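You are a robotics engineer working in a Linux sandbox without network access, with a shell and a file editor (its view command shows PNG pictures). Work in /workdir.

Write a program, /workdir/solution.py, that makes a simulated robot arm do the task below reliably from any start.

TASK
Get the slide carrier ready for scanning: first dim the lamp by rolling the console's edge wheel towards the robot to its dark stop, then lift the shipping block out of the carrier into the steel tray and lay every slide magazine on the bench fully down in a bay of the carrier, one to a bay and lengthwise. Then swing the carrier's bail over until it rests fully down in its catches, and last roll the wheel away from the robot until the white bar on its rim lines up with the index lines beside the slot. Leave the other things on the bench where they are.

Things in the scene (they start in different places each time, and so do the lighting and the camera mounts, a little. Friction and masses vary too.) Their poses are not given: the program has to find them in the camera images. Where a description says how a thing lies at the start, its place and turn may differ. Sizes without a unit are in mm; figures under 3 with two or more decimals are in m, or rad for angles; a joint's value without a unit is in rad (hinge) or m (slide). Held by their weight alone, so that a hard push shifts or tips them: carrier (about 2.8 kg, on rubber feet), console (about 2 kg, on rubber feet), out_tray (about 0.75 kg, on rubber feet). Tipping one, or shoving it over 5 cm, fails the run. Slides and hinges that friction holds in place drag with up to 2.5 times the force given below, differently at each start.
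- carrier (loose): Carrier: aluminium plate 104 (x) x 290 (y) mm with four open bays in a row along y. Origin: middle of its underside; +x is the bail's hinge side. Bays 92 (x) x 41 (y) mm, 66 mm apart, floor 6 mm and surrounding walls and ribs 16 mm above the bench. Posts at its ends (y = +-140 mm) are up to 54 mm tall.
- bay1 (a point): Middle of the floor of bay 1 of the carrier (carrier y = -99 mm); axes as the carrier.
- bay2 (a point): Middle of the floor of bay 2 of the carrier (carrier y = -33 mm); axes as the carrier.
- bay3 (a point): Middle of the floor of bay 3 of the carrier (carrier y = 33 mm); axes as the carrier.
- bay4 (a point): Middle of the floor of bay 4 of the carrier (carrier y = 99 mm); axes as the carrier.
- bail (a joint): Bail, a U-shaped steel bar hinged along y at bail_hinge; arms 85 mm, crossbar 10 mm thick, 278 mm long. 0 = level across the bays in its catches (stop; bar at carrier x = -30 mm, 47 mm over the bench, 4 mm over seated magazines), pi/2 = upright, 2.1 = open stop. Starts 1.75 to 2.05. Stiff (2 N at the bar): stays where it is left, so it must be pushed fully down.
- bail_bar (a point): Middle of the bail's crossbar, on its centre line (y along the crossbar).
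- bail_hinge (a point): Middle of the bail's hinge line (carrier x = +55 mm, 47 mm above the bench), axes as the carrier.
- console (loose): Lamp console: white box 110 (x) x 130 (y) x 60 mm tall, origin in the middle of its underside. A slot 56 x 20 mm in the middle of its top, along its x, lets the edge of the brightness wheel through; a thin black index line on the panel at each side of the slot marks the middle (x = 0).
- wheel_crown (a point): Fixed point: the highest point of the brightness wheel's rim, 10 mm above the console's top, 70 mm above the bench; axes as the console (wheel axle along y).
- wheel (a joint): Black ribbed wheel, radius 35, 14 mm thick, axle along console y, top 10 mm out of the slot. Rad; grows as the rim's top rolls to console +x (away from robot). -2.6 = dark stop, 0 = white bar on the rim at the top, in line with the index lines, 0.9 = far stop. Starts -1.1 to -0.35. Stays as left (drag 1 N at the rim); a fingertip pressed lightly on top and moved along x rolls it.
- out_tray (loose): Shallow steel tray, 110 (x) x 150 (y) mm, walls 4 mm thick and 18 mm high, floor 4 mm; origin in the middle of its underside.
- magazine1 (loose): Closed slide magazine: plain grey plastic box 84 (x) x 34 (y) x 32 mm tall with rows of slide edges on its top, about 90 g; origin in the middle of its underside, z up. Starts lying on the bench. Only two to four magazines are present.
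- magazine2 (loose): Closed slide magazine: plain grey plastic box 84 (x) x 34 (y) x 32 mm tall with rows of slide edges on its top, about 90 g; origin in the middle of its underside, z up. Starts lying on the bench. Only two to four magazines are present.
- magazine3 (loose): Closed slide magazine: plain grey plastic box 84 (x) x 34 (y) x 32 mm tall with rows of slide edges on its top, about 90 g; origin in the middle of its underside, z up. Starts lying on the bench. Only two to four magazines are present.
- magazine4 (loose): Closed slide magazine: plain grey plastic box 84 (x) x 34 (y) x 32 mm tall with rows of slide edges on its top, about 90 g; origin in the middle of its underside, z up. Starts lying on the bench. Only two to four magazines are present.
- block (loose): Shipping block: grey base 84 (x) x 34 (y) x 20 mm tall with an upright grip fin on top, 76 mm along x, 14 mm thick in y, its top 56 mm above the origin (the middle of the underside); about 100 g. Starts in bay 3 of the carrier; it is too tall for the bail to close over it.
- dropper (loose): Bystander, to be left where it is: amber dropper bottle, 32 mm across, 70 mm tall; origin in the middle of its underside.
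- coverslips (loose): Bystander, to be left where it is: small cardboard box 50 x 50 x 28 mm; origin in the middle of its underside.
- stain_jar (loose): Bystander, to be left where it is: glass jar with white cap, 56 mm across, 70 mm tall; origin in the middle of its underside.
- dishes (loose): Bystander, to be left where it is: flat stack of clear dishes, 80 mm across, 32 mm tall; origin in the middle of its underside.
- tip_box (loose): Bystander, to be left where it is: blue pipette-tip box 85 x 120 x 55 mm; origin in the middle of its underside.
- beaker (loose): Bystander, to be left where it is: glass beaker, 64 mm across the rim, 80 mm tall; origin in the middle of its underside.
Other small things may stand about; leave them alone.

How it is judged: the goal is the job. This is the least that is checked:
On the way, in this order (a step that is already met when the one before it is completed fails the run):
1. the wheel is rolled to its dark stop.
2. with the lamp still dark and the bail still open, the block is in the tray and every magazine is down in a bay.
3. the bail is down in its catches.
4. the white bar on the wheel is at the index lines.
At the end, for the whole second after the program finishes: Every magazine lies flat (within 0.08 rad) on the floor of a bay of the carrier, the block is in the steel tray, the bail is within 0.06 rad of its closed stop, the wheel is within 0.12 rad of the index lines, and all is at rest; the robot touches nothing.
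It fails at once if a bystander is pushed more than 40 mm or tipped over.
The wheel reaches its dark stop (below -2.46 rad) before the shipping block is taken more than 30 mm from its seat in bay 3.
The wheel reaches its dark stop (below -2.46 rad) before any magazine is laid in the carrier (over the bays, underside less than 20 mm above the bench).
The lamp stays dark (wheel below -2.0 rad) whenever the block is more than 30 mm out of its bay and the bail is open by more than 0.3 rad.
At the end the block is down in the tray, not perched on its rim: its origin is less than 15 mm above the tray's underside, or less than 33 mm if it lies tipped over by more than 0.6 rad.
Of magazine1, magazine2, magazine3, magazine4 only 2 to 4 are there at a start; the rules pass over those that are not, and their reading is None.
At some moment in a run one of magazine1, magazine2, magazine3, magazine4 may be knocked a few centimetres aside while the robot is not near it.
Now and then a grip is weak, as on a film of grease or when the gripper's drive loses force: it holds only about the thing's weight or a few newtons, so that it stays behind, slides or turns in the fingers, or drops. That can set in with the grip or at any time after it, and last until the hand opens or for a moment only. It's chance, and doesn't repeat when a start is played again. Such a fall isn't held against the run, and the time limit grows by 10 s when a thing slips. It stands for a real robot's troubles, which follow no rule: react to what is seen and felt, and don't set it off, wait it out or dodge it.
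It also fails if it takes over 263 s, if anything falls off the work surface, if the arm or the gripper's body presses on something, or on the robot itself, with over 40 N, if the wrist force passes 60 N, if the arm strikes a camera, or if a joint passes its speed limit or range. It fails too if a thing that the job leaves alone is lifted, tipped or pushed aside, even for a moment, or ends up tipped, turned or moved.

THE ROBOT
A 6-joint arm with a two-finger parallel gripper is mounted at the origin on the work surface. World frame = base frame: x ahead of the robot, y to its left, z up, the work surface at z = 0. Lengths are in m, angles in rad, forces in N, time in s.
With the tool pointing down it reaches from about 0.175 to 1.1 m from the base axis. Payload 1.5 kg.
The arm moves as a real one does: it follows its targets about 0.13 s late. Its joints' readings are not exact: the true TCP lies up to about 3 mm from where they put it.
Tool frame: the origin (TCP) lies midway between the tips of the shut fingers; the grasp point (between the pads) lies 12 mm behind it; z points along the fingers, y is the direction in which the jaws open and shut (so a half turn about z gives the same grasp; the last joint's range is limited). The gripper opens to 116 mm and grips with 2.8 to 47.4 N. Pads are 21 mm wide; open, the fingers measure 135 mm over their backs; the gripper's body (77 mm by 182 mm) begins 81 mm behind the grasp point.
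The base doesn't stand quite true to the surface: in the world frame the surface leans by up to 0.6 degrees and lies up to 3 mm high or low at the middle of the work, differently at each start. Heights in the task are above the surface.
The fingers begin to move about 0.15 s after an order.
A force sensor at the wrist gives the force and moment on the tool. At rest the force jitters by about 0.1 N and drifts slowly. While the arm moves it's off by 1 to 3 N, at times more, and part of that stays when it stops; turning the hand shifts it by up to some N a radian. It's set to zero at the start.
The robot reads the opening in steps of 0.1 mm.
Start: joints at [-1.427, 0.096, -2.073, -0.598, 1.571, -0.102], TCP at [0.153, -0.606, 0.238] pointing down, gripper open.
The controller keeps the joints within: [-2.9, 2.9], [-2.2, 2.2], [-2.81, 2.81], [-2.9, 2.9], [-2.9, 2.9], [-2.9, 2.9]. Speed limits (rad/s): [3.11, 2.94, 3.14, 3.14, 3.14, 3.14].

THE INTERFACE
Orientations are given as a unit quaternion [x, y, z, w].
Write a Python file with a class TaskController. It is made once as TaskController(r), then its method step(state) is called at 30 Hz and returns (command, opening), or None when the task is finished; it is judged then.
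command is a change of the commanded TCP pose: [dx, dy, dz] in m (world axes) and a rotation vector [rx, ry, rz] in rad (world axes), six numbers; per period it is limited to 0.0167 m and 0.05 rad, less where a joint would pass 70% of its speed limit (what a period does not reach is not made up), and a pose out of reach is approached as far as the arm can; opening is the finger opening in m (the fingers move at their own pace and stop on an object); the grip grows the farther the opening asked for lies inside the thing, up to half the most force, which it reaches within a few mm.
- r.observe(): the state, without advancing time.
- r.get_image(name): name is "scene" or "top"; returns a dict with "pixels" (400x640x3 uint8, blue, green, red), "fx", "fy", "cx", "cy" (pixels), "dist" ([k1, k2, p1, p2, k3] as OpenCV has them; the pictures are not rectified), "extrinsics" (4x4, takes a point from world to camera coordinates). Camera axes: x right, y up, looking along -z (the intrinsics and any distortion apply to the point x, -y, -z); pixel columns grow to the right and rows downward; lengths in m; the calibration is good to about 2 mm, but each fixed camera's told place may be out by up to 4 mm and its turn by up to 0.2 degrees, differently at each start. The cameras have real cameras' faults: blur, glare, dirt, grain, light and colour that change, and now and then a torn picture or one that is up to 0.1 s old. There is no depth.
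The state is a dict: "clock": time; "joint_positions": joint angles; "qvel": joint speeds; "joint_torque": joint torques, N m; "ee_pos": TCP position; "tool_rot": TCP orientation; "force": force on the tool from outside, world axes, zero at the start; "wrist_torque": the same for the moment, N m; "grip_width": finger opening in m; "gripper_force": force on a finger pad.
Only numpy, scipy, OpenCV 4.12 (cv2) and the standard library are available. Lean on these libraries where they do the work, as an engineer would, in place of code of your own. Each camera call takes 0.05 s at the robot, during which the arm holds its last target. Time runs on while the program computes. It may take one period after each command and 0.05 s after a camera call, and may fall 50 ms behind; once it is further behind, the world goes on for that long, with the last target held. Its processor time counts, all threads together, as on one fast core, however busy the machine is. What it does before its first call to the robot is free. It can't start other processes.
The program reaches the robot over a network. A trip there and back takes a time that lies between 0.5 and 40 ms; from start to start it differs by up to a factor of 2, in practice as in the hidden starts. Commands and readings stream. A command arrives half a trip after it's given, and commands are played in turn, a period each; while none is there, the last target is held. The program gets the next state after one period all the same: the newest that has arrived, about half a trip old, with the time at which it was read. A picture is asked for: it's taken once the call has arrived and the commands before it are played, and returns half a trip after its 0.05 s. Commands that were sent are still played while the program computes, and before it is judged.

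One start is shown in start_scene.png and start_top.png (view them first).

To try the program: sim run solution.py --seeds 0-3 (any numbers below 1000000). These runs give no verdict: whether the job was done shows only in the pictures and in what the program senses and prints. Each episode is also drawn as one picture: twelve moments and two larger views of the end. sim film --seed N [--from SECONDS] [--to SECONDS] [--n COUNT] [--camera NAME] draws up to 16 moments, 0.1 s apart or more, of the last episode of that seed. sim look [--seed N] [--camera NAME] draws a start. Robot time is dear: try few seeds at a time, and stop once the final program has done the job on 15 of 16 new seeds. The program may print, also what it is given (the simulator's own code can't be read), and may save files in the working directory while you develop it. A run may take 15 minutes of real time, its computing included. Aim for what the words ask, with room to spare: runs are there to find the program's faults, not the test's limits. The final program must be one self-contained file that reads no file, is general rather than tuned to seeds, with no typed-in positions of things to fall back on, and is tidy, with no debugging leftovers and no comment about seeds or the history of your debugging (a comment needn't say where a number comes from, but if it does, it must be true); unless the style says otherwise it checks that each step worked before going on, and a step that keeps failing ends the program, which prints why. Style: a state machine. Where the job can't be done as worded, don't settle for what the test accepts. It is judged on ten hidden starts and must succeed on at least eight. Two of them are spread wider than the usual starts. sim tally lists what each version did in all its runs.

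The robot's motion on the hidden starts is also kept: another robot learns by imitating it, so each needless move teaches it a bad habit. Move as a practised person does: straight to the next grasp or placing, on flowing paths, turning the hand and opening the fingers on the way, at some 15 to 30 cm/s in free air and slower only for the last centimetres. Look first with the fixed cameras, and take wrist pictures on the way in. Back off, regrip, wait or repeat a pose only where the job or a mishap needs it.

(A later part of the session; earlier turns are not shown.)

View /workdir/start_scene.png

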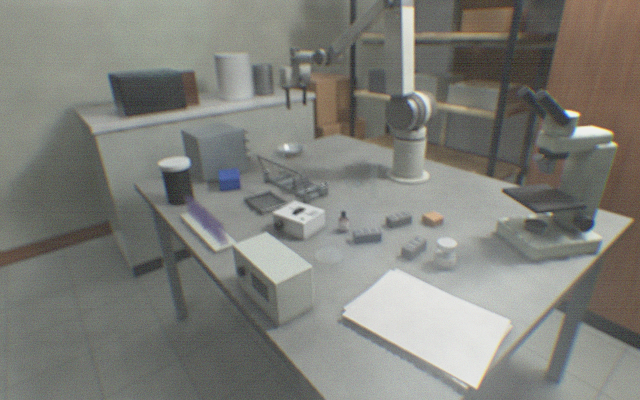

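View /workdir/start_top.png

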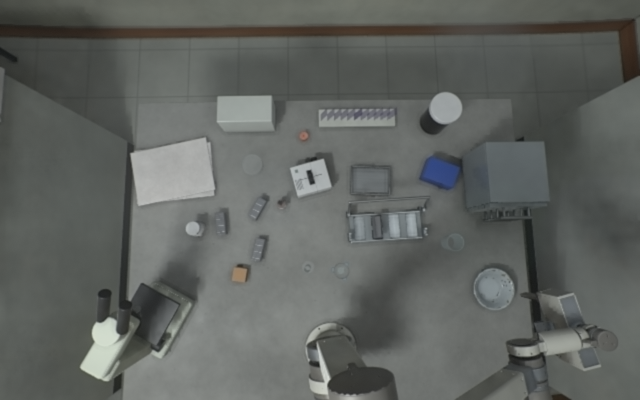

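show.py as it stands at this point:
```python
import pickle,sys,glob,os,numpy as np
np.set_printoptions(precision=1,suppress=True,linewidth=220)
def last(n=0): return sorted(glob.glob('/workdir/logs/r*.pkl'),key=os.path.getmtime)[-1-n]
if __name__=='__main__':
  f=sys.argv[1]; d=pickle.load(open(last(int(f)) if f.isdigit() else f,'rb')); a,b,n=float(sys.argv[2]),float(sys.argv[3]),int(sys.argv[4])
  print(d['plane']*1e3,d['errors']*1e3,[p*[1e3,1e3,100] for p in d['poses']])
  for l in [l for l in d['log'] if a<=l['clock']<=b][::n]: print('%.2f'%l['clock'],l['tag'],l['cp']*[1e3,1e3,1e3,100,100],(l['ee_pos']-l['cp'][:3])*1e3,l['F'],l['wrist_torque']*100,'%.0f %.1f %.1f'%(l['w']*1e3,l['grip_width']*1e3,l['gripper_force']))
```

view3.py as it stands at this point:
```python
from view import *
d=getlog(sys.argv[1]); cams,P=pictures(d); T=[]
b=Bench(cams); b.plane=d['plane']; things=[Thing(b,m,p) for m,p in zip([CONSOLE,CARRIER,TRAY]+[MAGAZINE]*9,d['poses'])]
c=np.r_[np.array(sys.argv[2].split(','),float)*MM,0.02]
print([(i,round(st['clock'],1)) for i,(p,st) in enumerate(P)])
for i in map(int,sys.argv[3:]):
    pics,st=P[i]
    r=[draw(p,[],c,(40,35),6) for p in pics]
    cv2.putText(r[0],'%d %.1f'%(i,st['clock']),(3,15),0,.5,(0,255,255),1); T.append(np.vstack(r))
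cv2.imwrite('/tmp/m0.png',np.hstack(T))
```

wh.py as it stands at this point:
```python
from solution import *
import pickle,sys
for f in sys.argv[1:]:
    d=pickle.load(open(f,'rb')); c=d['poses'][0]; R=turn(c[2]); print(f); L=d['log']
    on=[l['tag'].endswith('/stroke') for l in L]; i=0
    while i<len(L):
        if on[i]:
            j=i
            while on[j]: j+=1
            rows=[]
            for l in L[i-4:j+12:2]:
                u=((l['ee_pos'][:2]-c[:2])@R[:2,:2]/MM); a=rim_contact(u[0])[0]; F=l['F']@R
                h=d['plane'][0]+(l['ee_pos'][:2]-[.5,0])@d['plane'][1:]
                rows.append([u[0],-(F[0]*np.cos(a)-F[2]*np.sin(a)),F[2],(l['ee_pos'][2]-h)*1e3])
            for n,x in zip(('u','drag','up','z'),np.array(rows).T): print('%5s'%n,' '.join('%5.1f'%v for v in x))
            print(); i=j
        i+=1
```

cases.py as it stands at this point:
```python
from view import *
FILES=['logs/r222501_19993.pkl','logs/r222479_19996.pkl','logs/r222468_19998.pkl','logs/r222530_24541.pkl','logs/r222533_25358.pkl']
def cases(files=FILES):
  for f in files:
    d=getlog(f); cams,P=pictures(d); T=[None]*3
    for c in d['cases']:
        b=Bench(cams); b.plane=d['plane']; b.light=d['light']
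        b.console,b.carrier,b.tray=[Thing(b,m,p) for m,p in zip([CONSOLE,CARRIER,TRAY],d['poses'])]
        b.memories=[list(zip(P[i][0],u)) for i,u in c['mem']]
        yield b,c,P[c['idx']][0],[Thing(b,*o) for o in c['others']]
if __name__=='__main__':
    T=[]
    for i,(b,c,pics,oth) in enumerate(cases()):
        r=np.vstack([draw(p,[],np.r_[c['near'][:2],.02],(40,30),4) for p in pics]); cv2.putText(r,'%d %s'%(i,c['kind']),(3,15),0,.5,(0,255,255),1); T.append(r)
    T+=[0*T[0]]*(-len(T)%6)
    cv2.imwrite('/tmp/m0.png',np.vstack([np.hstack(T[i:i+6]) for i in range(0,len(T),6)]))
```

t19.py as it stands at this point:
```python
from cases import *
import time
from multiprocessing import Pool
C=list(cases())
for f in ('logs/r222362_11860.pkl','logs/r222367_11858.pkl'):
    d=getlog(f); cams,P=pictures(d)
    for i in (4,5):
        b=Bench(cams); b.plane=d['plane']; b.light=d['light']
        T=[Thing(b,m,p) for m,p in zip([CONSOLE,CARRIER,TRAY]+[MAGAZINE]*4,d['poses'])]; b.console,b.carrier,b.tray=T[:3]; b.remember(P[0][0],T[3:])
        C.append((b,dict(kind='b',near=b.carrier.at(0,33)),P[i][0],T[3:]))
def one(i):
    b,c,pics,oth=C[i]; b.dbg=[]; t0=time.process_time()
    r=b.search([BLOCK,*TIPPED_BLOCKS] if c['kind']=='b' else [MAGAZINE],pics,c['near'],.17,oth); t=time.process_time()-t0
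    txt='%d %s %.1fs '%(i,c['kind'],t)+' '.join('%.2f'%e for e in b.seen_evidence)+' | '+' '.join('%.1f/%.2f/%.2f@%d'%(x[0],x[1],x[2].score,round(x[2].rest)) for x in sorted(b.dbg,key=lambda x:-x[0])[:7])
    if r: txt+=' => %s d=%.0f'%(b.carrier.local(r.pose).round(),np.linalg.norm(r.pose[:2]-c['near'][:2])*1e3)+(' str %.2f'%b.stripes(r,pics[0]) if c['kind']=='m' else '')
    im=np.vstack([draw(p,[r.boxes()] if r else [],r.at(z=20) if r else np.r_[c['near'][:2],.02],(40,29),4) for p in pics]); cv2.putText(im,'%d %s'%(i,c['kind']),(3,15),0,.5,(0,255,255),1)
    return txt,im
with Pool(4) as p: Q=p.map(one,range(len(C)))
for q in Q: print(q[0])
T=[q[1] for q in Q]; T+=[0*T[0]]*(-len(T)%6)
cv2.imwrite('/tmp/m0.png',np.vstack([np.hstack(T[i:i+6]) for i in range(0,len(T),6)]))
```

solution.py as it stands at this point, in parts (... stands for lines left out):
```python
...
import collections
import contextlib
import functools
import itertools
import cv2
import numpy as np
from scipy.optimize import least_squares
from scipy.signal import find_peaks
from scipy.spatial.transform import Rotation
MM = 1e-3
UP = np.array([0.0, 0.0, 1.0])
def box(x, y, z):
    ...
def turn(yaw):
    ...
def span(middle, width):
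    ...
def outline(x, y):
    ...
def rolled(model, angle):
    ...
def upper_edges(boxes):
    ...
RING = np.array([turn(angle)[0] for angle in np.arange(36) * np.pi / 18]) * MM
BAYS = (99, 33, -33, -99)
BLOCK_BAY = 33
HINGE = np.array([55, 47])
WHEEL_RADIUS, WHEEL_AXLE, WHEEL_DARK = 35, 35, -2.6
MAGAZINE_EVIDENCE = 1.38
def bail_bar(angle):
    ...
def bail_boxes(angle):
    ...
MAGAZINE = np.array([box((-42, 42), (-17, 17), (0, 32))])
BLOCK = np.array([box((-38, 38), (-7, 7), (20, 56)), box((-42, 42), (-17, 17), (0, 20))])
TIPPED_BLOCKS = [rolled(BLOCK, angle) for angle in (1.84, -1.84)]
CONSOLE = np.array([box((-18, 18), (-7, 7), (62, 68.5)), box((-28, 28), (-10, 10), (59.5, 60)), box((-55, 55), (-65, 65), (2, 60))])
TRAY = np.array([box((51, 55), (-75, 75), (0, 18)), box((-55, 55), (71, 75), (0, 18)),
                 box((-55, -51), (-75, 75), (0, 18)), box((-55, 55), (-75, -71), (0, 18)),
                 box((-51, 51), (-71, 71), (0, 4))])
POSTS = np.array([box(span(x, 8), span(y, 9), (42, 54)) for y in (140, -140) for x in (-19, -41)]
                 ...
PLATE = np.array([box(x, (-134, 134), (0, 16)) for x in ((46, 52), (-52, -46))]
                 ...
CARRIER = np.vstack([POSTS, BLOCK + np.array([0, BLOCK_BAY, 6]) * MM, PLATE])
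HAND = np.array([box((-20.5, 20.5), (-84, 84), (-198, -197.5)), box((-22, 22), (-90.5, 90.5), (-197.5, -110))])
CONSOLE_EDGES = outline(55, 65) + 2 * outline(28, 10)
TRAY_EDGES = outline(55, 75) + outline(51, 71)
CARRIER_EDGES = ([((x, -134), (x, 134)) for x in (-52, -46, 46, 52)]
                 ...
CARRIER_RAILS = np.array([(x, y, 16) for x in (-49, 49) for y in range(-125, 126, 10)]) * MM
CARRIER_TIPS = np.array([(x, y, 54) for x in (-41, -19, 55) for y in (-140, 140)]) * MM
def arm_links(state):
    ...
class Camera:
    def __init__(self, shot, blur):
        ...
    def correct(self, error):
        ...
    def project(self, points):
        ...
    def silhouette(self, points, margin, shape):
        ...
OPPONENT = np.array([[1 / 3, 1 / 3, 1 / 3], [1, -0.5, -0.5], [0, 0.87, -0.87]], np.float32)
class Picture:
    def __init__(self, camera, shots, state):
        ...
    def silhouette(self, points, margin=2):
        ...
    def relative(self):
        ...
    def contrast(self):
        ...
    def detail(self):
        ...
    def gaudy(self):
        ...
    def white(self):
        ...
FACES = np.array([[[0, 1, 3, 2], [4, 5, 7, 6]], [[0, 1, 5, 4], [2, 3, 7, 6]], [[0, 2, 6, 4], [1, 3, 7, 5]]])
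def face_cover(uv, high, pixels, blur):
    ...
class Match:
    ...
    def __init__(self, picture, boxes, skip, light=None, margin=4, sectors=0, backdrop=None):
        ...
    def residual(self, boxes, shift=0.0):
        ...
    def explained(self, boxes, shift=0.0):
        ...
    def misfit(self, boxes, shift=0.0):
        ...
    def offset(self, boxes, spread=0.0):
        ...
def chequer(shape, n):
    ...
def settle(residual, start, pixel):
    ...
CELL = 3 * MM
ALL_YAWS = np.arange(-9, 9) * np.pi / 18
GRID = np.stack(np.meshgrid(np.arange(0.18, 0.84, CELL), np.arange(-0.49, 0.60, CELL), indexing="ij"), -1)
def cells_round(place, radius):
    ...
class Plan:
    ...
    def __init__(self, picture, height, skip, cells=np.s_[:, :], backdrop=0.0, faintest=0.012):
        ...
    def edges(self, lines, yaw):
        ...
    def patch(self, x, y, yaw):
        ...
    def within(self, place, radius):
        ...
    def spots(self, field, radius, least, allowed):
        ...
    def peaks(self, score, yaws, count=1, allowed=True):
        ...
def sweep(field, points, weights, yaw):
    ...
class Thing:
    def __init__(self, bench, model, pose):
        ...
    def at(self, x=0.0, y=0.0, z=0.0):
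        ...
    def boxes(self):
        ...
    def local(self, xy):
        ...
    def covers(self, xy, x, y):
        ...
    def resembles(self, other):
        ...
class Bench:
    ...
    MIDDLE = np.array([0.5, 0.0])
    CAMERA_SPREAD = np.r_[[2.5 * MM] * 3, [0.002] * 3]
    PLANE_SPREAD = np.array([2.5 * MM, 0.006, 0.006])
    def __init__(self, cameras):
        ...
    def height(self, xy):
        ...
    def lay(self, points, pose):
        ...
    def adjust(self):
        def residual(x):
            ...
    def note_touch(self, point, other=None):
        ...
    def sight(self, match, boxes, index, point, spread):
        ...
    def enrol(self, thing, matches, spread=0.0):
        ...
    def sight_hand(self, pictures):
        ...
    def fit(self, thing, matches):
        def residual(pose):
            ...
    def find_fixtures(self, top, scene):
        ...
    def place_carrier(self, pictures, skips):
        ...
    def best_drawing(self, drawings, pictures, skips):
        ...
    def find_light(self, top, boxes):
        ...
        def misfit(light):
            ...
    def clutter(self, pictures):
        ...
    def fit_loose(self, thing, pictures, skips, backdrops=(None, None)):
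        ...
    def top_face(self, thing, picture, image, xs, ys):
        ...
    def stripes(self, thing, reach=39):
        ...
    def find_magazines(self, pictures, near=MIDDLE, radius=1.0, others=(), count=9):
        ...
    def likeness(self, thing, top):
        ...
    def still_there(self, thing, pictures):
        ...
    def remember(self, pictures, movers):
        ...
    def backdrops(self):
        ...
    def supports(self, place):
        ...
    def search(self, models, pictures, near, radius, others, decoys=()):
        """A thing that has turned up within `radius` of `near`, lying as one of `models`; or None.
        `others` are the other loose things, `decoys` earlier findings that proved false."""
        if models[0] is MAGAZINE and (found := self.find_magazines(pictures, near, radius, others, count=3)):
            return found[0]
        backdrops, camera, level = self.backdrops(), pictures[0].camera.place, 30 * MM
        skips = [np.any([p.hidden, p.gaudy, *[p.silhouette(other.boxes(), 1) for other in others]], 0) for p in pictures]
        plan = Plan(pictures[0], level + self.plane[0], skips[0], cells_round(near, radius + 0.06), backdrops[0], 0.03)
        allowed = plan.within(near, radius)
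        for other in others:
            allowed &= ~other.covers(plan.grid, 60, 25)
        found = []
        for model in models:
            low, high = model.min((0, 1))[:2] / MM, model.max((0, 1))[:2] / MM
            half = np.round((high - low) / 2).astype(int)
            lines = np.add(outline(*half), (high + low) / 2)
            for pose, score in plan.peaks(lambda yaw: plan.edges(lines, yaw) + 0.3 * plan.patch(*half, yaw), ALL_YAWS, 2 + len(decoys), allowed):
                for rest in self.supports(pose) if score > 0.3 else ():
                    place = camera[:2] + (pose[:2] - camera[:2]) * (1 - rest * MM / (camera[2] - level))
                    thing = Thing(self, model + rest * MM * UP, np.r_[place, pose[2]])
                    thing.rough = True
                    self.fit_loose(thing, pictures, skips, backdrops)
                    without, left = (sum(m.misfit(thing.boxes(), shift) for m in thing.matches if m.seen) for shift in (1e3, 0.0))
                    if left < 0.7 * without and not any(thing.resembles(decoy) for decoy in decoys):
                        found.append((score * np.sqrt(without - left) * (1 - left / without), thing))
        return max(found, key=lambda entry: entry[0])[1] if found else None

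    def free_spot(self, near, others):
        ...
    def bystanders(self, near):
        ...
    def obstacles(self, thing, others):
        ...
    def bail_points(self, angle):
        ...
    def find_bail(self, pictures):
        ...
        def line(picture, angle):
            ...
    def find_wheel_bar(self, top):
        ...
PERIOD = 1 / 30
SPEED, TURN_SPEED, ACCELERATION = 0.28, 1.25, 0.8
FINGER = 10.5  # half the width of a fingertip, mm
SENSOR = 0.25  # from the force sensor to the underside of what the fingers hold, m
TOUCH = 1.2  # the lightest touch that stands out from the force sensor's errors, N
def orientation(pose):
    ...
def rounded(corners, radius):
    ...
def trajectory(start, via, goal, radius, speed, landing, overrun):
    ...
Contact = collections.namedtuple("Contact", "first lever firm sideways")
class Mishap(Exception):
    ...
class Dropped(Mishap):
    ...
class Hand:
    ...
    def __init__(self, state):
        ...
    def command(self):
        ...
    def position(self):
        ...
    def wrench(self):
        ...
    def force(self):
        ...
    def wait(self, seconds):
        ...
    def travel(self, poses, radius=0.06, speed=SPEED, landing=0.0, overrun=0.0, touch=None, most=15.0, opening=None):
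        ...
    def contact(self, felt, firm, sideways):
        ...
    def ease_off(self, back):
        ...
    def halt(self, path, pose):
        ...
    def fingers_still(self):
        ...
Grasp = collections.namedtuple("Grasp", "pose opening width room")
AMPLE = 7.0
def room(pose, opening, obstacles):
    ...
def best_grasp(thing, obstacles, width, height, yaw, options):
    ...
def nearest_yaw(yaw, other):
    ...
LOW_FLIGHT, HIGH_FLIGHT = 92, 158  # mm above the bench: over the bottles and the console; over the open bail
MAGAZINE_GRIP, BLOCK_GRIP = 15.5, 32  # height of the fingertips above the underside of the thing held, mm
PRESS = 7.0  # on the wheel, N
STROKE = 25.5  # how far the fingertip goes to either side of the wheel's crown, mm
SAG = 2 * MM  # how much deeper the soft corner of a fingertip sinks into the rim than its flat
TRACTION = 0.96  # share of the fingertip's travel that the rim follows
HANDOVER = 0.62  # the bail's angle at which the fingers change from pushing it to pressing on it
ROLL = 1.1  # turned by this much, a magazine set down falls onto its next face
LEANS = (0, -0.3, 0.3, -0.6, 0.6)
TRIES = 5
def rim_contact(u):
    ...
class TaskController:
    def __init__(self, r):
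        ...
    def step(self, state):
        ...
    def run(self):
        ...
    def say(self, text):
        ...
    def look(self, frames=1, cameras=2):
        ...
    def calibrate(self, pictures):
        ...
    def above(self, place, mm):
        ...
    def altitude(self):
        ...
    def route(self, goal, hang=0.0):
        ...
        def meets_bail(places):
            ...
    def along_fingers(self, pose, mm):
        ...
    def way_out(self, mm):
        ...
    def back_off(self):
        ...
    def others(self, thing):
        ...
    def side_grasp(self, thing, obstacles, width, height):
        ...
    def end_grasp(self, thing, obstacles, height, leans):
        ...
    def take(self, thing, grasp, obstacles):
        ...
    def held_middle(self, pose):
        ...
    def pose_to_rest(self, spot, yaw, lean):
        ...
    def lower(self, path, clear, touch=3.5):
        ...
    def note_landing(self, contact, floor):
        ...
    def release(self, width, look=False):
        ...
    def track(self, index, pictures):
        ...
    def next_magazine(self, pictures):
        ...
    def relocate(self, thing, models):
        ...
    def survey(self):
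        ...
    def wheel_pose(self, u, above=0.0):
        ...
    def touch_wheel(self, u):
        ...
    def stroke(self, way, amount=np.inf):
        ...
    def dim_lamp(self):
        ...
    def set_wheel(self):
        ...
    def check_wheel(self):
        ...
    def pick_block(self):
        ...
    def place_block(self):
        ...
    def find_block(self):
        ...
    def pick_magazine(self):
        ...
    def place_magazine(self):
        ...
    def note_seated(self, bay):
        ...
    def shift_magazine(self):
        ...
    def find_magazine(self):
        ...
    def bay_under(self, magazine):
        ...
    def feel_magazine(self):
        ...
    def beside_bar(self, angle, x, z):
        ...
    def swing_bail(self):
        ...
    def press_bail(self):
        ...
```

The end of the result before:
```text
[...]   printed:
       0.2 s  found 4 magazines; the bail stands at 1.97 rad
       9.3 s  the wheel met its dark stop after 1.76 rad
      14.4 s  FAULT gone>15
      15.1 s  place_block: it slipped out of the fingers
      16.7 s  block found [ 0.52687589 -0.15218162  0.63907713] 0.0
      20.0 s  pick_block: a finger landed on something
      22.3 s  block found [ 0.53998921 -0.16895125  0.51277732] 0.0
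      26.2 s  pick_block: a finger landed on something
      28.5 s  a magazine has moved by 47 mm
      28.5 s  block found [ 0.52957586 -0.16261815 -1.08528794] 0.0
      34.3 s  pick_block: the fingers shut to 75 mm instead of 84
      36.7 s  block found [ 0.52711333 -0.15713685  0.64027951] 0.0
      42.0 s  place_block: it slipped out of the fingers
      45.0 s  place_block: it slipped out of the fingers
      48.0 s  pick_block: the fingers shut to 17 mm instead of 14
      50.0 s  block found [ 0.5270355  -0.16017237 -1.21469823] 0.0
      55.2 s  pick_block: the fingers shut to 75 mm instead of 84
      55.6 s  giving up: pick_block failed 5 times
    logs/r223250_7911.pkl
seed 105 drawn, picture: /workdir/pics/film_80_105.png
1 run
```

```bash
cd /workdir && export OMP_NUM_THREADS=1 OPENBLAS_NUM_THREADS=1; python3 show.py logs/r223161_5358.pkl 18.2 19.8 2; python3 - <<'E'
import pickle,numpy as np
d=pickle.load(open('/workdir/logs/r223161_5358.pkl','rb'))
print([(round(l['clock'],2),l['tag'],l['force'].round().tolist()) for l in d['log'] if np.linalg.norm(l['force'])>25])
E
python3 show.py logs/r223161_5358.pkl 41.4 42.1 1;  python3 view3.py logs/r223250_7911.pkl 527,-157 2 3 4 6; python3 wh.py logs/r223161_5358.pkl | tail -16
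```

View /tmp/m0.png

```text
[-0.  -1.9 -5.7] [[ 0.3  3.4 -0.7 -1.9  0.  -3. ]
 [ 0.6 -1.  -2.  -0.8 -0.8 -0.6]] [array([630.2,  74.4,  13.1]), array([ 518.8, -170.9,    3.1]), array([ 689.1, -172. ,   12.3]), array([522. , 283.2, -48.3]), array([396. , 324.9,  49.8])]
18.20 pick_block/take/travel [ 518.3 -139.6   43.     3.1    0. ] [ 0.3 -0.7  5. ] [-0.1  0.1 -0.3] [ 0.2 -0.2 -0.4] 36 36.0 0.0
18.27 pick_block/take/travel [ 518.3 -139.6   41.3    3.1    0. ] [ 0.4 -0.6  5. ] [ 0.1  0.2 -0.1] [-0.  -0.4 -0.8] 36 36.0 0.0
18.33 pick_block/take/travel [ 518.3 -139.6   39.9    3.1    0. ] [ 0.3 -0.6  4.7] [-0.   0.2  0.2] [ 1.3 -0.1  0.3] 36 36.0 0.0
18.40 pick_block/take/travel [ 518.3 -139.6   39.4    3.1    0. ] [ 0.4 -0.6  3.5] [ 0.1  0.1 -0.1] [ 0.3  0.1 -0.2] 36 36.0 0.0
18.47 pick_block/take/travel [ 518.3 -139.6   39.4    3.1    0. ] [ 0.3 -0.6  1.9] [0.1 0.1 0.1] [ 1.6 -0.7 -1.5] 36 36.0 0.0
18.53 pick_block/take/travel [ 518.3 -139.6   39.4    3.1    0. ] [ 0.1 -0.5  0.8] [ 0.1  0.2 -0. ] [ 0.5 -0.7  0.2] 36 36.0 0.0
18.60 pick_block/take/wait [ 518.3 -139.6   39.4    3.1    0. ] [ 0.1 -0.5  0.6] [0.2 0.1 0.1] [ 0.8 -0.9  0.6] 5 36.0 0.0
18.67 pick_block/take/wait [ 518.3 -139.6   39.4    3.1    0. ] [ 0.2 -0.5  0.6] [0.1 0.1 0.1] [ 1.3 -0.9 -1.2] 5 36.0 0.0
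18.73 pick_block/take [ 518.3 -139.6   39.4    3.1    0. ] [ 0.2 -0.6  0.6] [ 0.1 -0.   0.1] [-0.  -2.4  0.6] 5 35.4 0.0
18.91 pick_block/take/fingers_still [ 518.3 -139.6   39.4    3.1    0. ] [ 0.2 -0.6  0.7] [ 0.1 -0.1  0.3] [ 1.  -1.3 -1.2] 5 16.5 0.0
18.98 place_block/lower/travel [ 518.3 -139.6   40.1    3.1    0. ] [ 0.2 -0.5 -0.1] [ 0.  -0.1  0.2] [-2.6 -0.9  0.6] 5 13.9 23.7
19.04 place_block/lower/travel [ 518.3 -139.6   43.8    3.1    0. ] [ 0.2 -0.5 -3.8] [ 0.1 -0.1  0.3] [-3.9 -2.   0.5] 5 13.9 23.7
19.11 place_block/lower/travel [ 518.3 -139.6   51.1    3.1    0. ] [  0.2  -0.5 -11.1] [ 0.1 -0.2 -0.7] [-3.4 -3.5  0.5] 5 13.9 23.7
19.18 place_block/lower/travel [ 518.3 -139.6   61.9    3.1    0. ] [  0.3  -0.5 -20.3] [ 0.3  0.2 -0.8] [ 1.8 -2.9 -0.4] 5 14.0 5.6
19.24 place_block/lower/travel [ 518.3 -139.6   76.3    3.1    0. ] [ -0.7  -0.1 -29.9] [ 0.2 -0.8 -1.1] [-5.2 -0.8 -0.8] 5 14.0 2.4
19.31 place_block/lower/travel [ 518.3 -139.6   93.9    3.1    0. ] [ -1.1   0.  -38.3] [0.4 0.3 0.1] [ 0.7 -2.2 -0.2] 5 14.0 2.3
19.38 place_block/lower/travel [ 518.3 -139.6  112.4    3.4    0. ] [ -1.7   0.3 -44.3] [-0.6 -0.2 -0. ] [ 0.6  0.  -0.3] 5 10.1 0.0
19.44 place_block/lower/travel/halt [ 518.3 -139.6  126.8    3.7    0. ] [ -2.1   0.5 -42.9] [-0.8 -0.4  0.3] [ 1.5  0.1 -1.2] 5 6.3 0.0
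19.51 place_block/lower/travel/halt [ 518.4 -139.7  135.7    3.9    0. ] [ -1.7   0.3 -33.5] [0.1 0.8 0.6] [ 1.3 -0.7  1.1] 5 5.3 0.0
19.57 place_block/lower/travel/halt [ 518.5 -139.7  139.6    4.     0. ] [ -0.4  -0.3 -19.7] [0.4 0.7 2.1] [-1.3 -1.7  1. ] 5 5.1 0.0
19.64 find_block/relocate/travel [ 518.1 -137.7  139.7    4.     0. ] [ 1.4 -2.9 -6.6] [-0.3 -0.1  1.5] [ 0.1 -2.   0.8] 5 5.0 0.0
19.71 find_block/relocate/travel [ 517.  -132.3  140.     4.     0. ] [ 3.2 -8.5  0.2] [-0.2  0.3  1.1] [ 0.7 -3.  -1.7] 5 5.0 0.0
19.77 find_block/relocate/travel [ 515.1 -123.6  140.6    4.     0. ] [  4.3 -16.9   1.1] [-0.1 -0.2 -0.1] [-3.1  1.3  0. ] 5 5.0 0.0
[(47.37, 'feel_magazine/travel/ease_off/wait', [-28.0, 7.0, 43.0]), (47.4, 'feel_magazine/travel/ease_off/wait', [-34.0, 9.0, 51.0]), (47.43, 'feel_magazine/travel', [-30.0, 8.0, 42.0]), (47.47, 'feel_magazine/travel', [-20.0, 5.0, 21.0]), (66.45, 'set_wheel/stroke', [-11.0, 6.0, 27.0])]
[-0.  -1.9 -5.7] [[ 0.3  3.4 -0.7 -1.9  0.  -3. ]
 [ 0.6 -1.  -2.  -0.8 -0.8 -0.6]] [array([630.2,  74.4,  13.1]), array([ 518.8, -170.9,    3.1]), array([ 689.1, -172. ,   12.3]), array([522. , 283.2, -48.3]), array([396. , 324.9,  49.8])]
41.42 place_magazine/place_magazine/lower/travel [509.9 -72.2  51.1   3.1   0. ] [ 6.   2.1 18.1] [ 0.1  0.2 -0.7] [-0.7 -0.2  0.4] 25 33.9 23.7
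41.45 place_magazine/place_magazine/lower/travel [509.9 -72.2  49.3   3.1   0. ] [ 5.9  1.7 16.7] [-0.1  0.5 -0.3] [ 0.1 -2.6 -0. ] 25 33.9 23.7
41.48 place_magazine/place_magazine/lower/travel [509.9 -72.2  47.6   3.1   0. ] [ 5.6  1.4 15.3] [0.1 0.3 0.2] [ 1.1 -0.1 -1.2] 25 33.9 23.7
41.52 place_magazine/place_magazine/lower/travel [509.9 -72.2  46.1   3.1   0. ] [ 5.   1.1 13.9] [-0.2  0.2 -0.2] [ 0.5 -0.4 -0.6] 25 33.9 23.7
41.55 place_magazine/place_magazine/lower/travel [509.9 -72.2  44.7   3.1   0. ] [ 4.4  1.  12.6] [ 0.1  0.1 -0.1] [ 1.6 -0.9 -0.4] 25 33.9 23.7
41.58 place_magazine/place_magazine/lower/travel [509.9 -72.2  43.4   3.1   0. ] [ 3.7  0.8 11.3] [ 0.1 -0.3  0.7] [0.6 0.7 0.1] 25 34.3 0.0
41.62 place_magazine/place_magazine/lower/travel [509.9 -72.2  42.2   3.1   0. ] [ 3.1  0.7 10.2] [-0.1  0.   0.6] [0.1 1.5 0.2] 25 35.2 0.0
41.65 place_magazine/place_magazine/lower/travel [509.9 -72.2  41.1   3.1   0. ] [2.6 0.6 9.3] [ 0.2 -0.2  0.8] [ 1.5 -1.4  0.1] 25 35.6 0.0
41.68 place_magazine/place_magazine/lower/travel [509.9 -72.2  40.1   3.1   0. ] [2.2 0.4 8.5] [ 0.2 -0.   0.2] [ 0.8 -0.8  1. ] 25 35.7 0.0
41.72 place_magazine/place_magazine/lower/travel [509.9 -72.2  39.2   3.1   0. ] [1.9 0.3 7.8] [0.2 0.1 0.6] [ 1.5 -1.3  0.2] 25 35.9 0.0
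41.75 place_magazine/place_magazine/lower/travel [509.9 -72.2  38.3   3.1   0. ] [1.6 0.1 7.1] [-0.3  0.3  0.4] [ 1.4 -0.9 -0.3] 25 35.9 0.0
41.78 place_magazine/place_magazine/lower/travel [509.9 -72.2  37.4   3.1   0. ] [ 1.3 -0.   6.6] [0.  0.2 0.3] [ 0.2  1.  -0.5] 25 35.4 0.0
41.82 place_magazine/place_magazine/lower/travel [509.9 -72.2  36.7   3.1   0. ] [ 1.2 -0.1  6.1] [-0.   0.1  0.3] [ 0.6 -1.5 -0.2] 25 33.1 0.0
41.85 place_magazine/place_magazine/lower/travel/halt/wait [510.9 -72.5  46.6   3.1   0. ] [ 0.  0. -5.] [-0.1 -0.2  0.5] [ 0.8 -0.2 -0.3] 25 29.7 0.0
41.88 place_magazine/place_magazine/lower/travel/halt/wait [510.9 -72.5  46.6   3.1   0. ] [-0.1 -0.1 -6.1] [ 0.  -0.1  0.3] [0.7 0.2 0.4] 25 27.4 0.0
41.92 place_magazine/place_magazine/lower/travel/halt/wait [510.9 -72.5  46.6   3.1   0. ] [-0.2 -0.3 -6.7] [-3.2 -1.6 11.8] [-51.5  71.6  -6.2] 25 26.1 6.2
41.95 place_magazine/place_magazine/lower/travel/halt/wait [510.9 -72.5  46.6   3.1   0. ] [-0.2 -0.3 -6.5] [-0.2  0.2 -0.6] [ 3.4 -0.2 -1.2] 25 25.6 0.0
41.98 place_magazine/place_magazine/lower/travel/halt/wait [510.9 -72.5  46.6   3.1   0. ] [-0.4 -0.3 -5.5] [ 0.6 -0.4  0.7] [-1.5 -8.1 -0.3] 25 25.3 0.0
42.02 place_magazine/place_magazine/lower/travel/halt/wait [510.9 -72.5  46.6   3.1   0. ] [-0.8 -0.3 -4.4] [-0.3 -0.1 -0. ] [ 1.  -1.6  0.1] 25 25.2 0.0
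42.05 back_off/travel [510.9 -72.5  47.3   3.1   0. ] [-0.8 -0.3 -3.7] [0.1 0.2 0. ] [1.  1.  0.8] 25 25.0 0.0
42.08 back_off/travel [510.9 -72.5  48.6   3.1   0. ] [-0.6 -0.4 -3.6] [0.3 0.1 0.6] [-0.2 -2.1 -0.7] 25 25.0 0.0
[(0, 0.2), (1, 13.4), (2, 16.9), (3, 22.5), (4, 28.7), (5, 33.5), (6, 36.9), (7, 41.2), (8, 44.4), (9, 47.5), (10, 50.2), (11, 54.5)]

    u -25.2 -24.8 -24.7 -24.5 -24.4 -23.6 -21.2 -17.6 -13.9  -9.0  -5.9  -2.7   0.6   4.1   7.6  10.9  14.2  16.6  18.7  20.9  22.6  23.9  24.8  25.5  25.3  24.2  22.5  18.6
 drag  -0.1  -0.1  -0.2   0.8   2.0   2.8   3.1   2.4   5.5   1.9   1.8   2.2   2.1   2.0   2.1   1.9   1.9   2.1   1.9   1.9   1.8   1.9   1.8   1.6   0.3  -1.8  -0.9  -0.2
   up   1.9   5.4   5.8   5.2   4.6   6.6   7.8   7.0  12.0   6.8   6.4   6.0   7.1   7.8   8.1   7.8   7.1   5.4   6.3   6.0   5.4   5.5   5.5   4.6   5.9  -0.2  -0.5   0.6
    z  67.2  66.3  65.9  66.0  66.1  66.3  67.1  68.3  69.3  71.1  71.2  71.2  71.3  71.3  71.4  71.3  71.0  69.9  68.8  68.1  67.6  67.1  66.6  66.3  66.2  67.2  72.0  78.6

    u -24.3 -24.1 -24.0 -23.9 -23.8 -23.9 -23.9 -22.8 -19.4 -15.1 -10.4  -6.6  -3.9  -1.2   1.5   4.3   7.5  10.8  13.6  15.0  15.6  16.6  18.2  19.6  19.8  18.9  17.4  17.8
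 drag  -0.0  -0.9  -0.6   0.8  -0.2  -1.4  -0.3   4.1   4.0   3.0   4.7   1.8   2.0   2.0   2.1   1.8   1.6   1.3   1.4   0.7   1.9   2.5   1.8   1.5   1.3  -0.5   0.0   0.3
   up   0.2   6.5   6.4   3.4   4.2   5.9  10.6  19.4  18.9  13.2  20.1  11.3  11.2   9.9   7.8   7.1   8.6   9.1   9.0   2.8   4.5   4.7   4.0   3.5   3.5  -1.4  -1.2  -0.7
    z  68.1  66.7  66.1  66.6  66.6  66.5  65.9  65.6  66.8  68.3  70.1  71.1  71.2  71.2  71.2  71.2  71.2  71.1  70.9  70.2  69.5  69.2  69.0  68.8  68.9  70.0  75.4  86.4

    u   1.6   2.4   3.2   3.2   3.2   3.2   3.2   3.1   3.1   2.9   2.7   2.0   0.9  -0.3  -2.3  -5.0  -6.3  -6.5
 drag  -0.1   2.4   1.9   2.1   2.3   2.2   2.1  -0.7  -2.0  -1.8  -1.6  -1.8  -1.8  -1.6   0.1   0.5   0.3   0.0
   up   0.0  10.0   4.4   4.2   4.1   4.1   4.1   5.5   6.5  10.1  11.9   9.1   5.5   2.0  -0.6  -0.9  -0.7   0.6
    z  71.9  71.2  71.4  71.4  71.4  71.3  71.4  71.4  71.3  71.2  71.2  71.2  71.3  71.4  71.6  73.9  80.7  91.0
```

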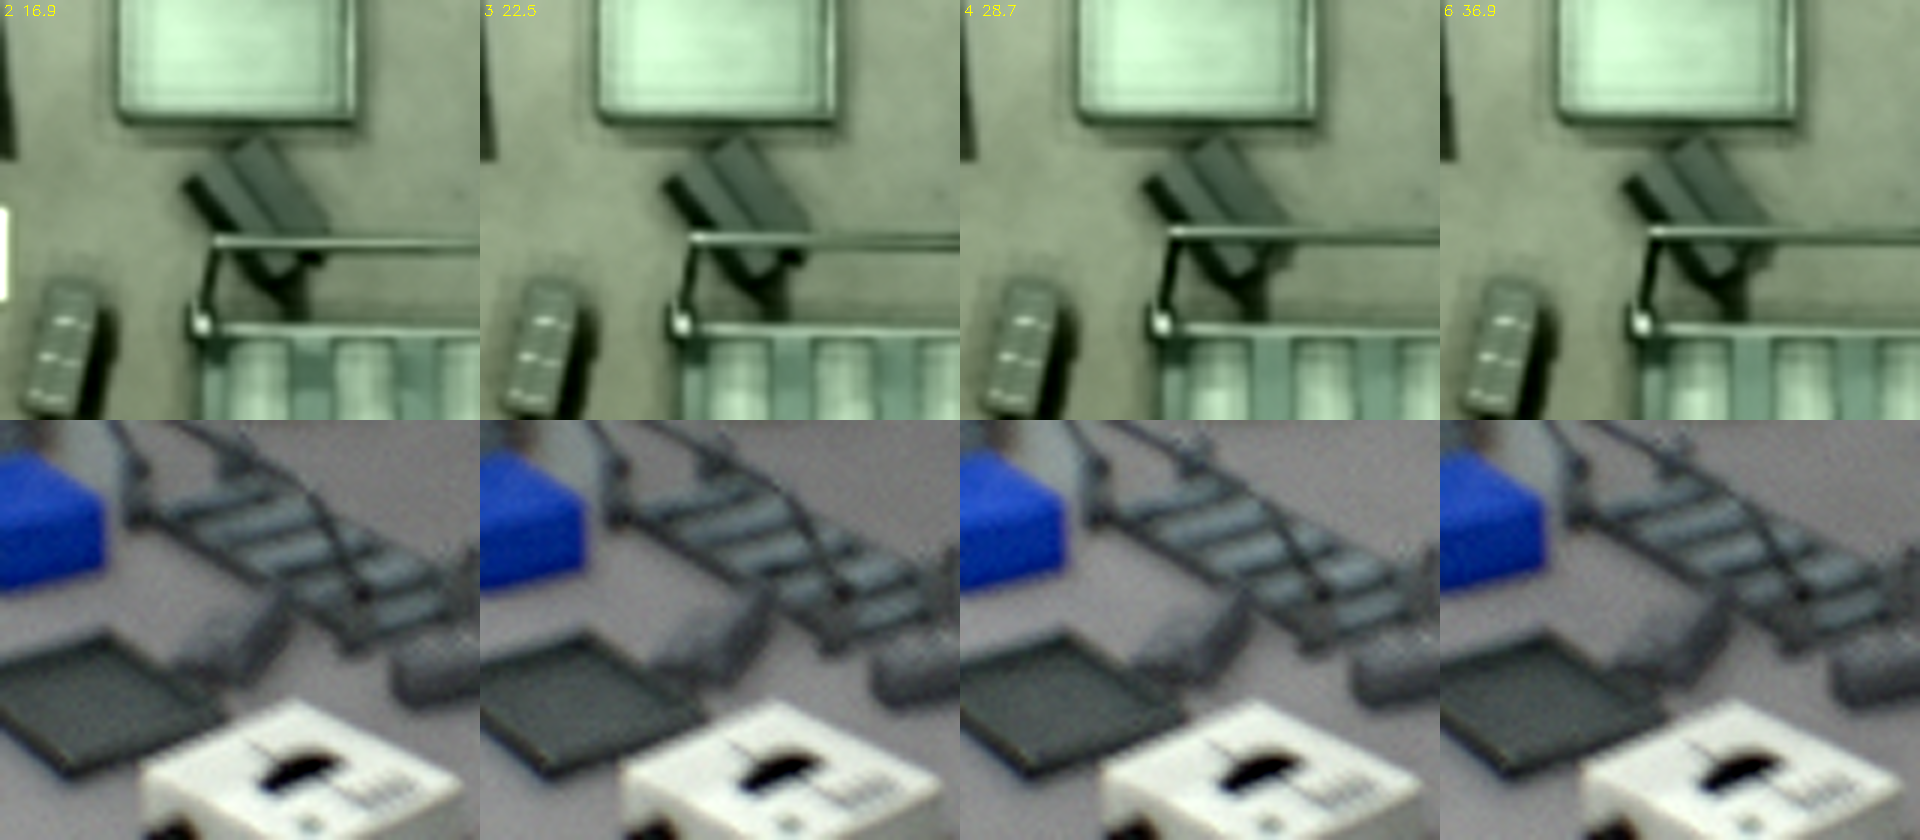

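```bash
cd /workdir && export OMP_NUM_THREADS=1 OPENBLAS_NUM_THREADS=1; python3 - <<'E'
import pickle,numpy as np
np.set_printoptions(precision=1,suppress=True,linewidth=200)
d=pickle.load(open('/workdir/logs/r223161_5358.pkl','rb'))
for l in d['log']:
    if 46.9<l['clock']<47.6 or 55.2<l['clock']<55.6: print('%.2f'%l['clock'],l['cp'][:3]*1e3,l['ee_pos']*1e3,l['F'],l['qvel'][:4]*1e3,l['joint_torque'][:4])
E
cat > t22.py <<'E'
from cases import *
import solution
C=[x for x in cases() if x[1]['kind']=='b']
for f,idx in (('logs/r222362_11860.pkl',(4,)),('logs/r222367_11858.pkl',(4,)),('logs/r222939_1333.pkl',(2,)),('logs/r223250_7911.pkl',(2,4))):
    d=getlog(f); cams,P=pictures(d)
    for i in idx:
        b=Bench(cams); b.plane=d['plane']; b.light=d['light']
        T=[Thing(b,m,p) for m,p in zip([CONSOLE,CARRIER,TRAY]+[MAGAZINE]*4,d['poses'])]; b.console,b.carrier,b.tray=T[:3]; b.remember(P[0][0],T[3:])
        C.append((b,dict(kind='b',near=b.carrier.at(40,53)),P[i][0],T[3:]))
ims=[]
for b,c,pics,oth in C:
    L=[]; f0=b.fit_loose
    def fl(t,*a): f0(t,*a); L.append(t)
    b.fit_loose=fl
    r=b.search([BLOCK,*TIPPED_BLOCKS],pics,c['near'],.17,oth); rows=[]
    for t in L:
        w,l=[np.array([m.misfit(t.boxes(),s) if m.seen else 1e-9 for m in t.matches]) for s in (1e3,0.)]
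        rows.append(((w-l).sum(),'%s%s %s g%s sh%s sc%.2f'%('*' if t is r else ' ','U' if np.ptp(t.model[...,2])>.05 else 'T',np.r_[b.carrier.local(t.pose),t.pose[2]*100,t.rest].round().astype(int).tolist(),(w-l).round().tolist(),(1-l/w).round(2).tolist(),t.score)))
    rows.sort(reverse=True); print('\n'.join([x[1] for x in rows if 'U' in x[1]][:2]+[x[1] for x in rows if 'T' in x[1]][:2]+[x[1] for x in rows if '*' in x[1]])); print()
E
sed -i 's/thing.rough = True/thing.rough = True; thing.score=score/' solution.py; python3 t22.py
```

```text
46.93 [515.3 -71.6  43.2] [515.5 -72.1  46.9] [-0.1 -0.2  0. ] [ -0.8  52.3   0.3 -55. ] [-9.5 -6.8 16.4 -4.2]
46.97 [515.3 -71.6  42.6] [515.5 -72.1  46.4] [-0.1  0.  -0. ] [ -0.9  54.2   0.6 -50.1] [-9.5 -6.9 16.4 -4.2]
47.00 [515.3 -71.6  42. ] [515.5 -72.1  45.7] [-0.2  0.   0.2] [  0.2  52.9  -0.6 -49.9] [-9.5 -7.  16.4 -4.2]
47.03 [515.3 -71.6  41.4] [515.4 -72.1  45.1] [-0.  -0.1  0.1] [ -0.6  54.8   0.3 -52.5] [-9.5 -7.  16.4 -4.2]
47.07 [515.3 -71.6  40.8] [515.4 -72.1  44.5] [ 0.  -0.1  0. ] [ -0.2  51.9  -0.2 -51.1] [-9.5 -7.1 16.4 -4.2]
47.10 [515.3 -71.6  40.2] [515.4 -72.1  43.9] [-0.  -0.2 -0.1] [ -0.4  53.4  -0.  -51.5] [-9.5 -7.2 16.3 -4.2]
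47.13 [515.3 -71.6  39.6] [515.4 -72.1  43.2] [ 0.1 -0.1 -0.1] [  0.6  52.5  -1.1 -53.3] [-9.5 -7.2 16.3 -4.2]
47.17 [515.3 -71.6  39. ] [515.4 -72.1  42.6] [ 0.2 -0.1  0. ] [ -1.3  51.7   0.7 -50.4] [-9.5 -7.3 16.3 -4.2]
47.20 [515.3 -71.6  38.4] [515.4 -72.1  42. ] [-0.  0.  0.] [  0.2  52.3  -1.3 -52.3] [-9.5 -7.3 16.3 -4.2]
47.23 [515.3 -71.6  37.8] [515.4 -72.1  41.4] [ 0.2 -0.1 -0.1] [ -0.   53.6  -0.6 -51.2] [-9.5 -7.3 16.4 -4.2]
47.27 [515.3 -71.6  37.2] [515.3 -72.1  40.8] [ 0.1 -0.1 -0.2] [  0.1  52.3   0.1 -50.8] [-9.5 -7.4 16.4 -4.2]
47.30 [515.3 -71.6  36.6] [515.3 -72.1  40.2] [ 0.1 -0.  -0. ] [ -0.2  53.4  -0.4 -51.1] [-9.5 -7.4 16.4 -4.2]
47.33 [515.3 -71.6  41.3] [515.5 -72.1  39.8] [-5.7  1.5 13.8] [  0.6  36.1   3.8 -72.1] [-9.5 -6.7 16.4 -3.7]
47.37 [515.3 -71.6  41.3] [515.7 -72.2  39.5] [-27.9   7.   43.2] [  2.1  25.2  -7.6 -67.9] [-9.5  0.2 16.4 -3.4]
47.40 [515.3 -71.6  41.3] [515.8 -72.2  39.4] [-33.6   8.7  51.1] [-0.2 -2.3  0.5  5.2] [ -9.5 -16.1  16.3  -3. ]
47.43 [515.3 -71.6  40.2] [515.8 -72.2  39.5] [-29.8   7.7  41.7] [ -1.6 -11.5  -1.6   7.7] [ -9.5 -30.2  16.2  -1.8]
47.47 [515.3 -71.6  41.5] [515.7 -72.2  39.6] [-19.8   4.9  20.8] [  0.9 -20.4   2.   46.2] [ -9.5 -31.3  16.2  -1.6]
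47.50 [515.3 -71.6  43.8] [515.6 -72.2  39.8] [-11.5   2.4  11.5] [-0.4 -9.4  1.4 21.4] [ -9.5 -27.6  16.2  -1.9]
47.53 [515.3 -71.6  47. ] [515.6 -72.2  39.7] [-10.6   2.1  11.5] [-0.1 -0.9 -0.8  0.2] [ -9.5 -34.   16.2  -1.4]
47.57 [515.3 -71.6  50.1] [515.6 -72.2  39.8] [-8.2  1.5  8.7] [ -1.3 -15.    4.1  38.2] [ -9.5 -46.4  16.1  -0.8]
55.22 [ 517.5 -138.    22.1] [ 517.3 -138.4   25.2] [ 0.1 -0.4 -0.1] [ -0.4  45.3  -0.9 -43.8] [-9.3 -9.8  3.5 -4.3]
55.25 [ 517.5 -138.    21.6] [ 517.2 -138.4   24.7] [ 0.  -0.3 -0.1] [ -0.4  45.1  -1.  -44.9] [-9.3 -9.8  3.7 -4.3]
55.28 [ 517.5 -138.    21. ] [ 517.2 -138.4   24.1] [ 0.  -0.2 -0.1] [ -1.2  45.8  -0.8 -42.5] [-9.3 -9.8  3.9 -4.3]
55.32 [ 517.5 -138.    20.5] [ 517.1 -138.3   23.6] [ 0.2 -0.1 -0.1] [  0.9  45.9   0.2 -45. ] [-9.3 -9.9  4.1 -4.3]
55.35 [ 517.5 -138.    20. ] [ 517.1 -138.3   23. ] [ 0.2 -0.2  0. ] [  0.2  45.2   0.9 -42.1] [-9.3 -9.9  4.4 -4.3]
55.38 [ 517.5 -138.    19.5] [ 517.  -138.3   22.5] [ 0.1 -0.2 -0.2] [  0.5  45.7  -0.4 -43.9] [-9.3 -9.9  4.6 -4.3]
55.42 [ 517.5 -138.    18.9] [ 517.  -138.3   21.9] [-0.2 -0.   0.1] [ -1.   45.3  -0.  -42.8] [-9.2 -9.9  4.9 -4.3]
55.45 [ 517.5 -138.    23.3] [ 517.4 -138.5   21.8] [-3.  1. 14.] [  -1.3   37.2   -2.7 -117.9] [-9.2 -7.   5.2 -3. ]
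55.48 [ 517.5 -138.    23.3] [ 517.9 -138.7   21.8] [-3.2  1.  15.4] [ -0.1  30.    2.4 -88.5] [-9.2 -4.6  5.3 -2.5]
55.52 [ 517.5 -138.    23.3] [ 518.2 -138.8   21.8] [-4.   1.1 19.4] [  0.5   6.3   0.3 -22.3] [ -9.2 -21.4   5.   -1.5]
55.55 [ 517.5 -138.    21.8] [ 518.3 -138.8   21.8] [-3.7  1.  16.8] [-1.8 -2.   0.3  1. ] [ -9.2 -37.    4.7  -0.7]
55.58 [ 517.5 -138.    21.8] [ 518.2 -138.8   21.8] [-0.1 -0.   6.9] [ 0.2 -8.6 -2.9  5.4] [ -9.2 -38.5   4.5  -0.1]
 U [126, 101, -143, 0] g[8.0, 7.0] sh[0.57, 0.59] sc0.61
 U [139, 107, -133, 0] g[6.0, 8.0] sh[0.61, 0.66] sc0.66
*T [125, 107, -133, 0] g[9.0, 12.0] sh[0.68, 0.88] sc0.60
 T [161, 120, -135, 8] g[4.0, 7.0] sh[0.38, 0.72] sc0.60
*T [125, 107, -133, 0] g[9.0, 12.0] sh[0.68, 0.88] sc0.60

 U [193, 118, 12, 4] g[7.0, 6.0] sh[0.79, 0.63] sc0.48
 U [193, 118, 10, 11] g[7.0, 5.0] sh[0.78, 0.62] sc0.48
 T [194, 119, 11, 4] g[11.0, 4.0] sh[0.76, 0.5] sc0.51
 T [193, 89, 5, 4] g[11.0, 4.0] sh[0.75, 0.49] sc0.56
*T [192, 90, 5, 11] g[11.0, 4.0] sh[0.75, 0.5] sc0.56

 U [39, 42, -8, 11] g[7.0, 25.0] sh[0.69, 0.76] sc0.61
*U [40, 43, -8, 16] g[7.0, 25.0] sh[0.7, 0.78] sc0.61
 T [34, 23, 9, 16] g[5.0, 21.0] sh[0.47, 0.7] sc0.47
 T [34, 24, 19, 11] g[5.0, 17.0] sh[0.42, 0.61] sc0.47
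*U [40, 43, -8, 16] g[7.0, 25.0] sh[0.7, 0.78] sc0.61

 U [45, 67, -210, 0] g[5.0, 15.0] sh[0.33, 0.74] sc0.43
 U [45, 70, -209, 8] g[4.0, 11.0] sh[0.29, 0.6] sc0.43
*T [43, 58, 79, 16] g[18.0, 11.0] sh[0.75, 0.64] sc0.41
 T [43, 57, 79, 11] g[18.0, 10.0] sh[0.74, 0.59] sc0.41
*T [43, 58, 79, 16] g[18.0, 11.0] sh[0.75, 0.64] sc0.41

*U [118, 103, -134, 8] g[7.0, 12.0] sh[0.75, 0.63] sc0.55
 U [117, 102, -128, 0] g[6.0, 13.0] sh[0.71, 0.6] sc0.55
 T [91, 96, -148, 8] g[6.0, 13.0] sh[0.62, 0.66] sc0.51
 T [81, 91, -154, 0] g[3.0, 14.0] sh[0.34, 0.69] sc0.42
*U [118, 103, -134, 8] g[7.0, 12.0] sh[0.75, 0.63] sc0.55

*U [0, 35, 9, 6] g[9.0, 8.0] sh[0.68, 0.6] sc0.83
 U [1, 36, 9, 11] g[9.0, 8.0] sh[0.67, 0.57] sc0.83
 T [4, 44, 11, 16] g[17.0, 8.0] sh[0.69, 0.59] sc0.52
 T [4, 43, 10, 11] g[16.0, 7.0] sh[0.67, 0.56] sc0.52
*U [0, 35, 9, 6] g[9.0, 8.0] sh[0.68, 0.6] sc0.83

*U [0, 33, -9, 6] g[29.0, 36.0] sh[0.76, 0.82] sc0.83
 U [0, 34, -8, 11] g[29.0, 33.0] sh[0.76, 0.75] sc0.83
 T [-1, 27, -9, 16] g[50.0, 34.0] sh[0.76, 0.79] sc0.51
 T [-2, 19, -9, 11] g[39.0, 34.0] sh[0.71, 0.79] sc0.51
*U [0, 33, -9, 6] g[29.0, 36.0] sh[0.76, 0.82] sc0.83

*U [13, 52, 9, 11] g[27.0, 52.0] sh[0.71, 0.84] sc0.68
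 U [9, 50, 10, 6] g[28.0, 50.0] sh[0.74, 0.83] sc0.68
 T [2, 20, 4, 11] g[27.0, 53.0] sh[0.68, 0.83] sc0.40
 T [2, 21, 6, 16] g[27.0, 50.0] sh[0.68, 0.78] sc0.40
*U [13, 52, 9, 11] g[27.0, 52.0] sh[0.71, 0.84] sc0.68

 U [118, 109, 64, 0] g[5.0, 6.0] sh[0.58, 0.65] sc0.53
 U [127, 101, 56, 0] g[1.0, 4.0] sh[0.16, 0.59] sc0.58
*T [117, 114, 64, 0] g[7.0, 8.0] sh[0.61, 0.85] sc0.53
 T [132, 93, 53, 0] g[3.0, 8.0] sh[0.31, 0.73] sc0.55
*T [117, 114, 64, 0] g[7.0, 8.0] sh[0.61, 0.85] sc0.53

 U [118, 109, 64, 0] g[5.0, 6.0] sh[0.53, 0.64] sc0.51
 U [127, 96, 56, 0] g[1.0, 3.0] sh[0.15, 0.5] sc0.54
*T [117, 114, 65, 0] g[6.0, 8.0] sh[0.57, 0.85] sc0.50
 T [122, 108, -150, 0] g[5.0, 7.0] sh[0.49, 0.57] sc0.48
*T [117, 114, 65, 0] g[6.0, 8.0] sh[0.57, 0.85] sc0.50
```

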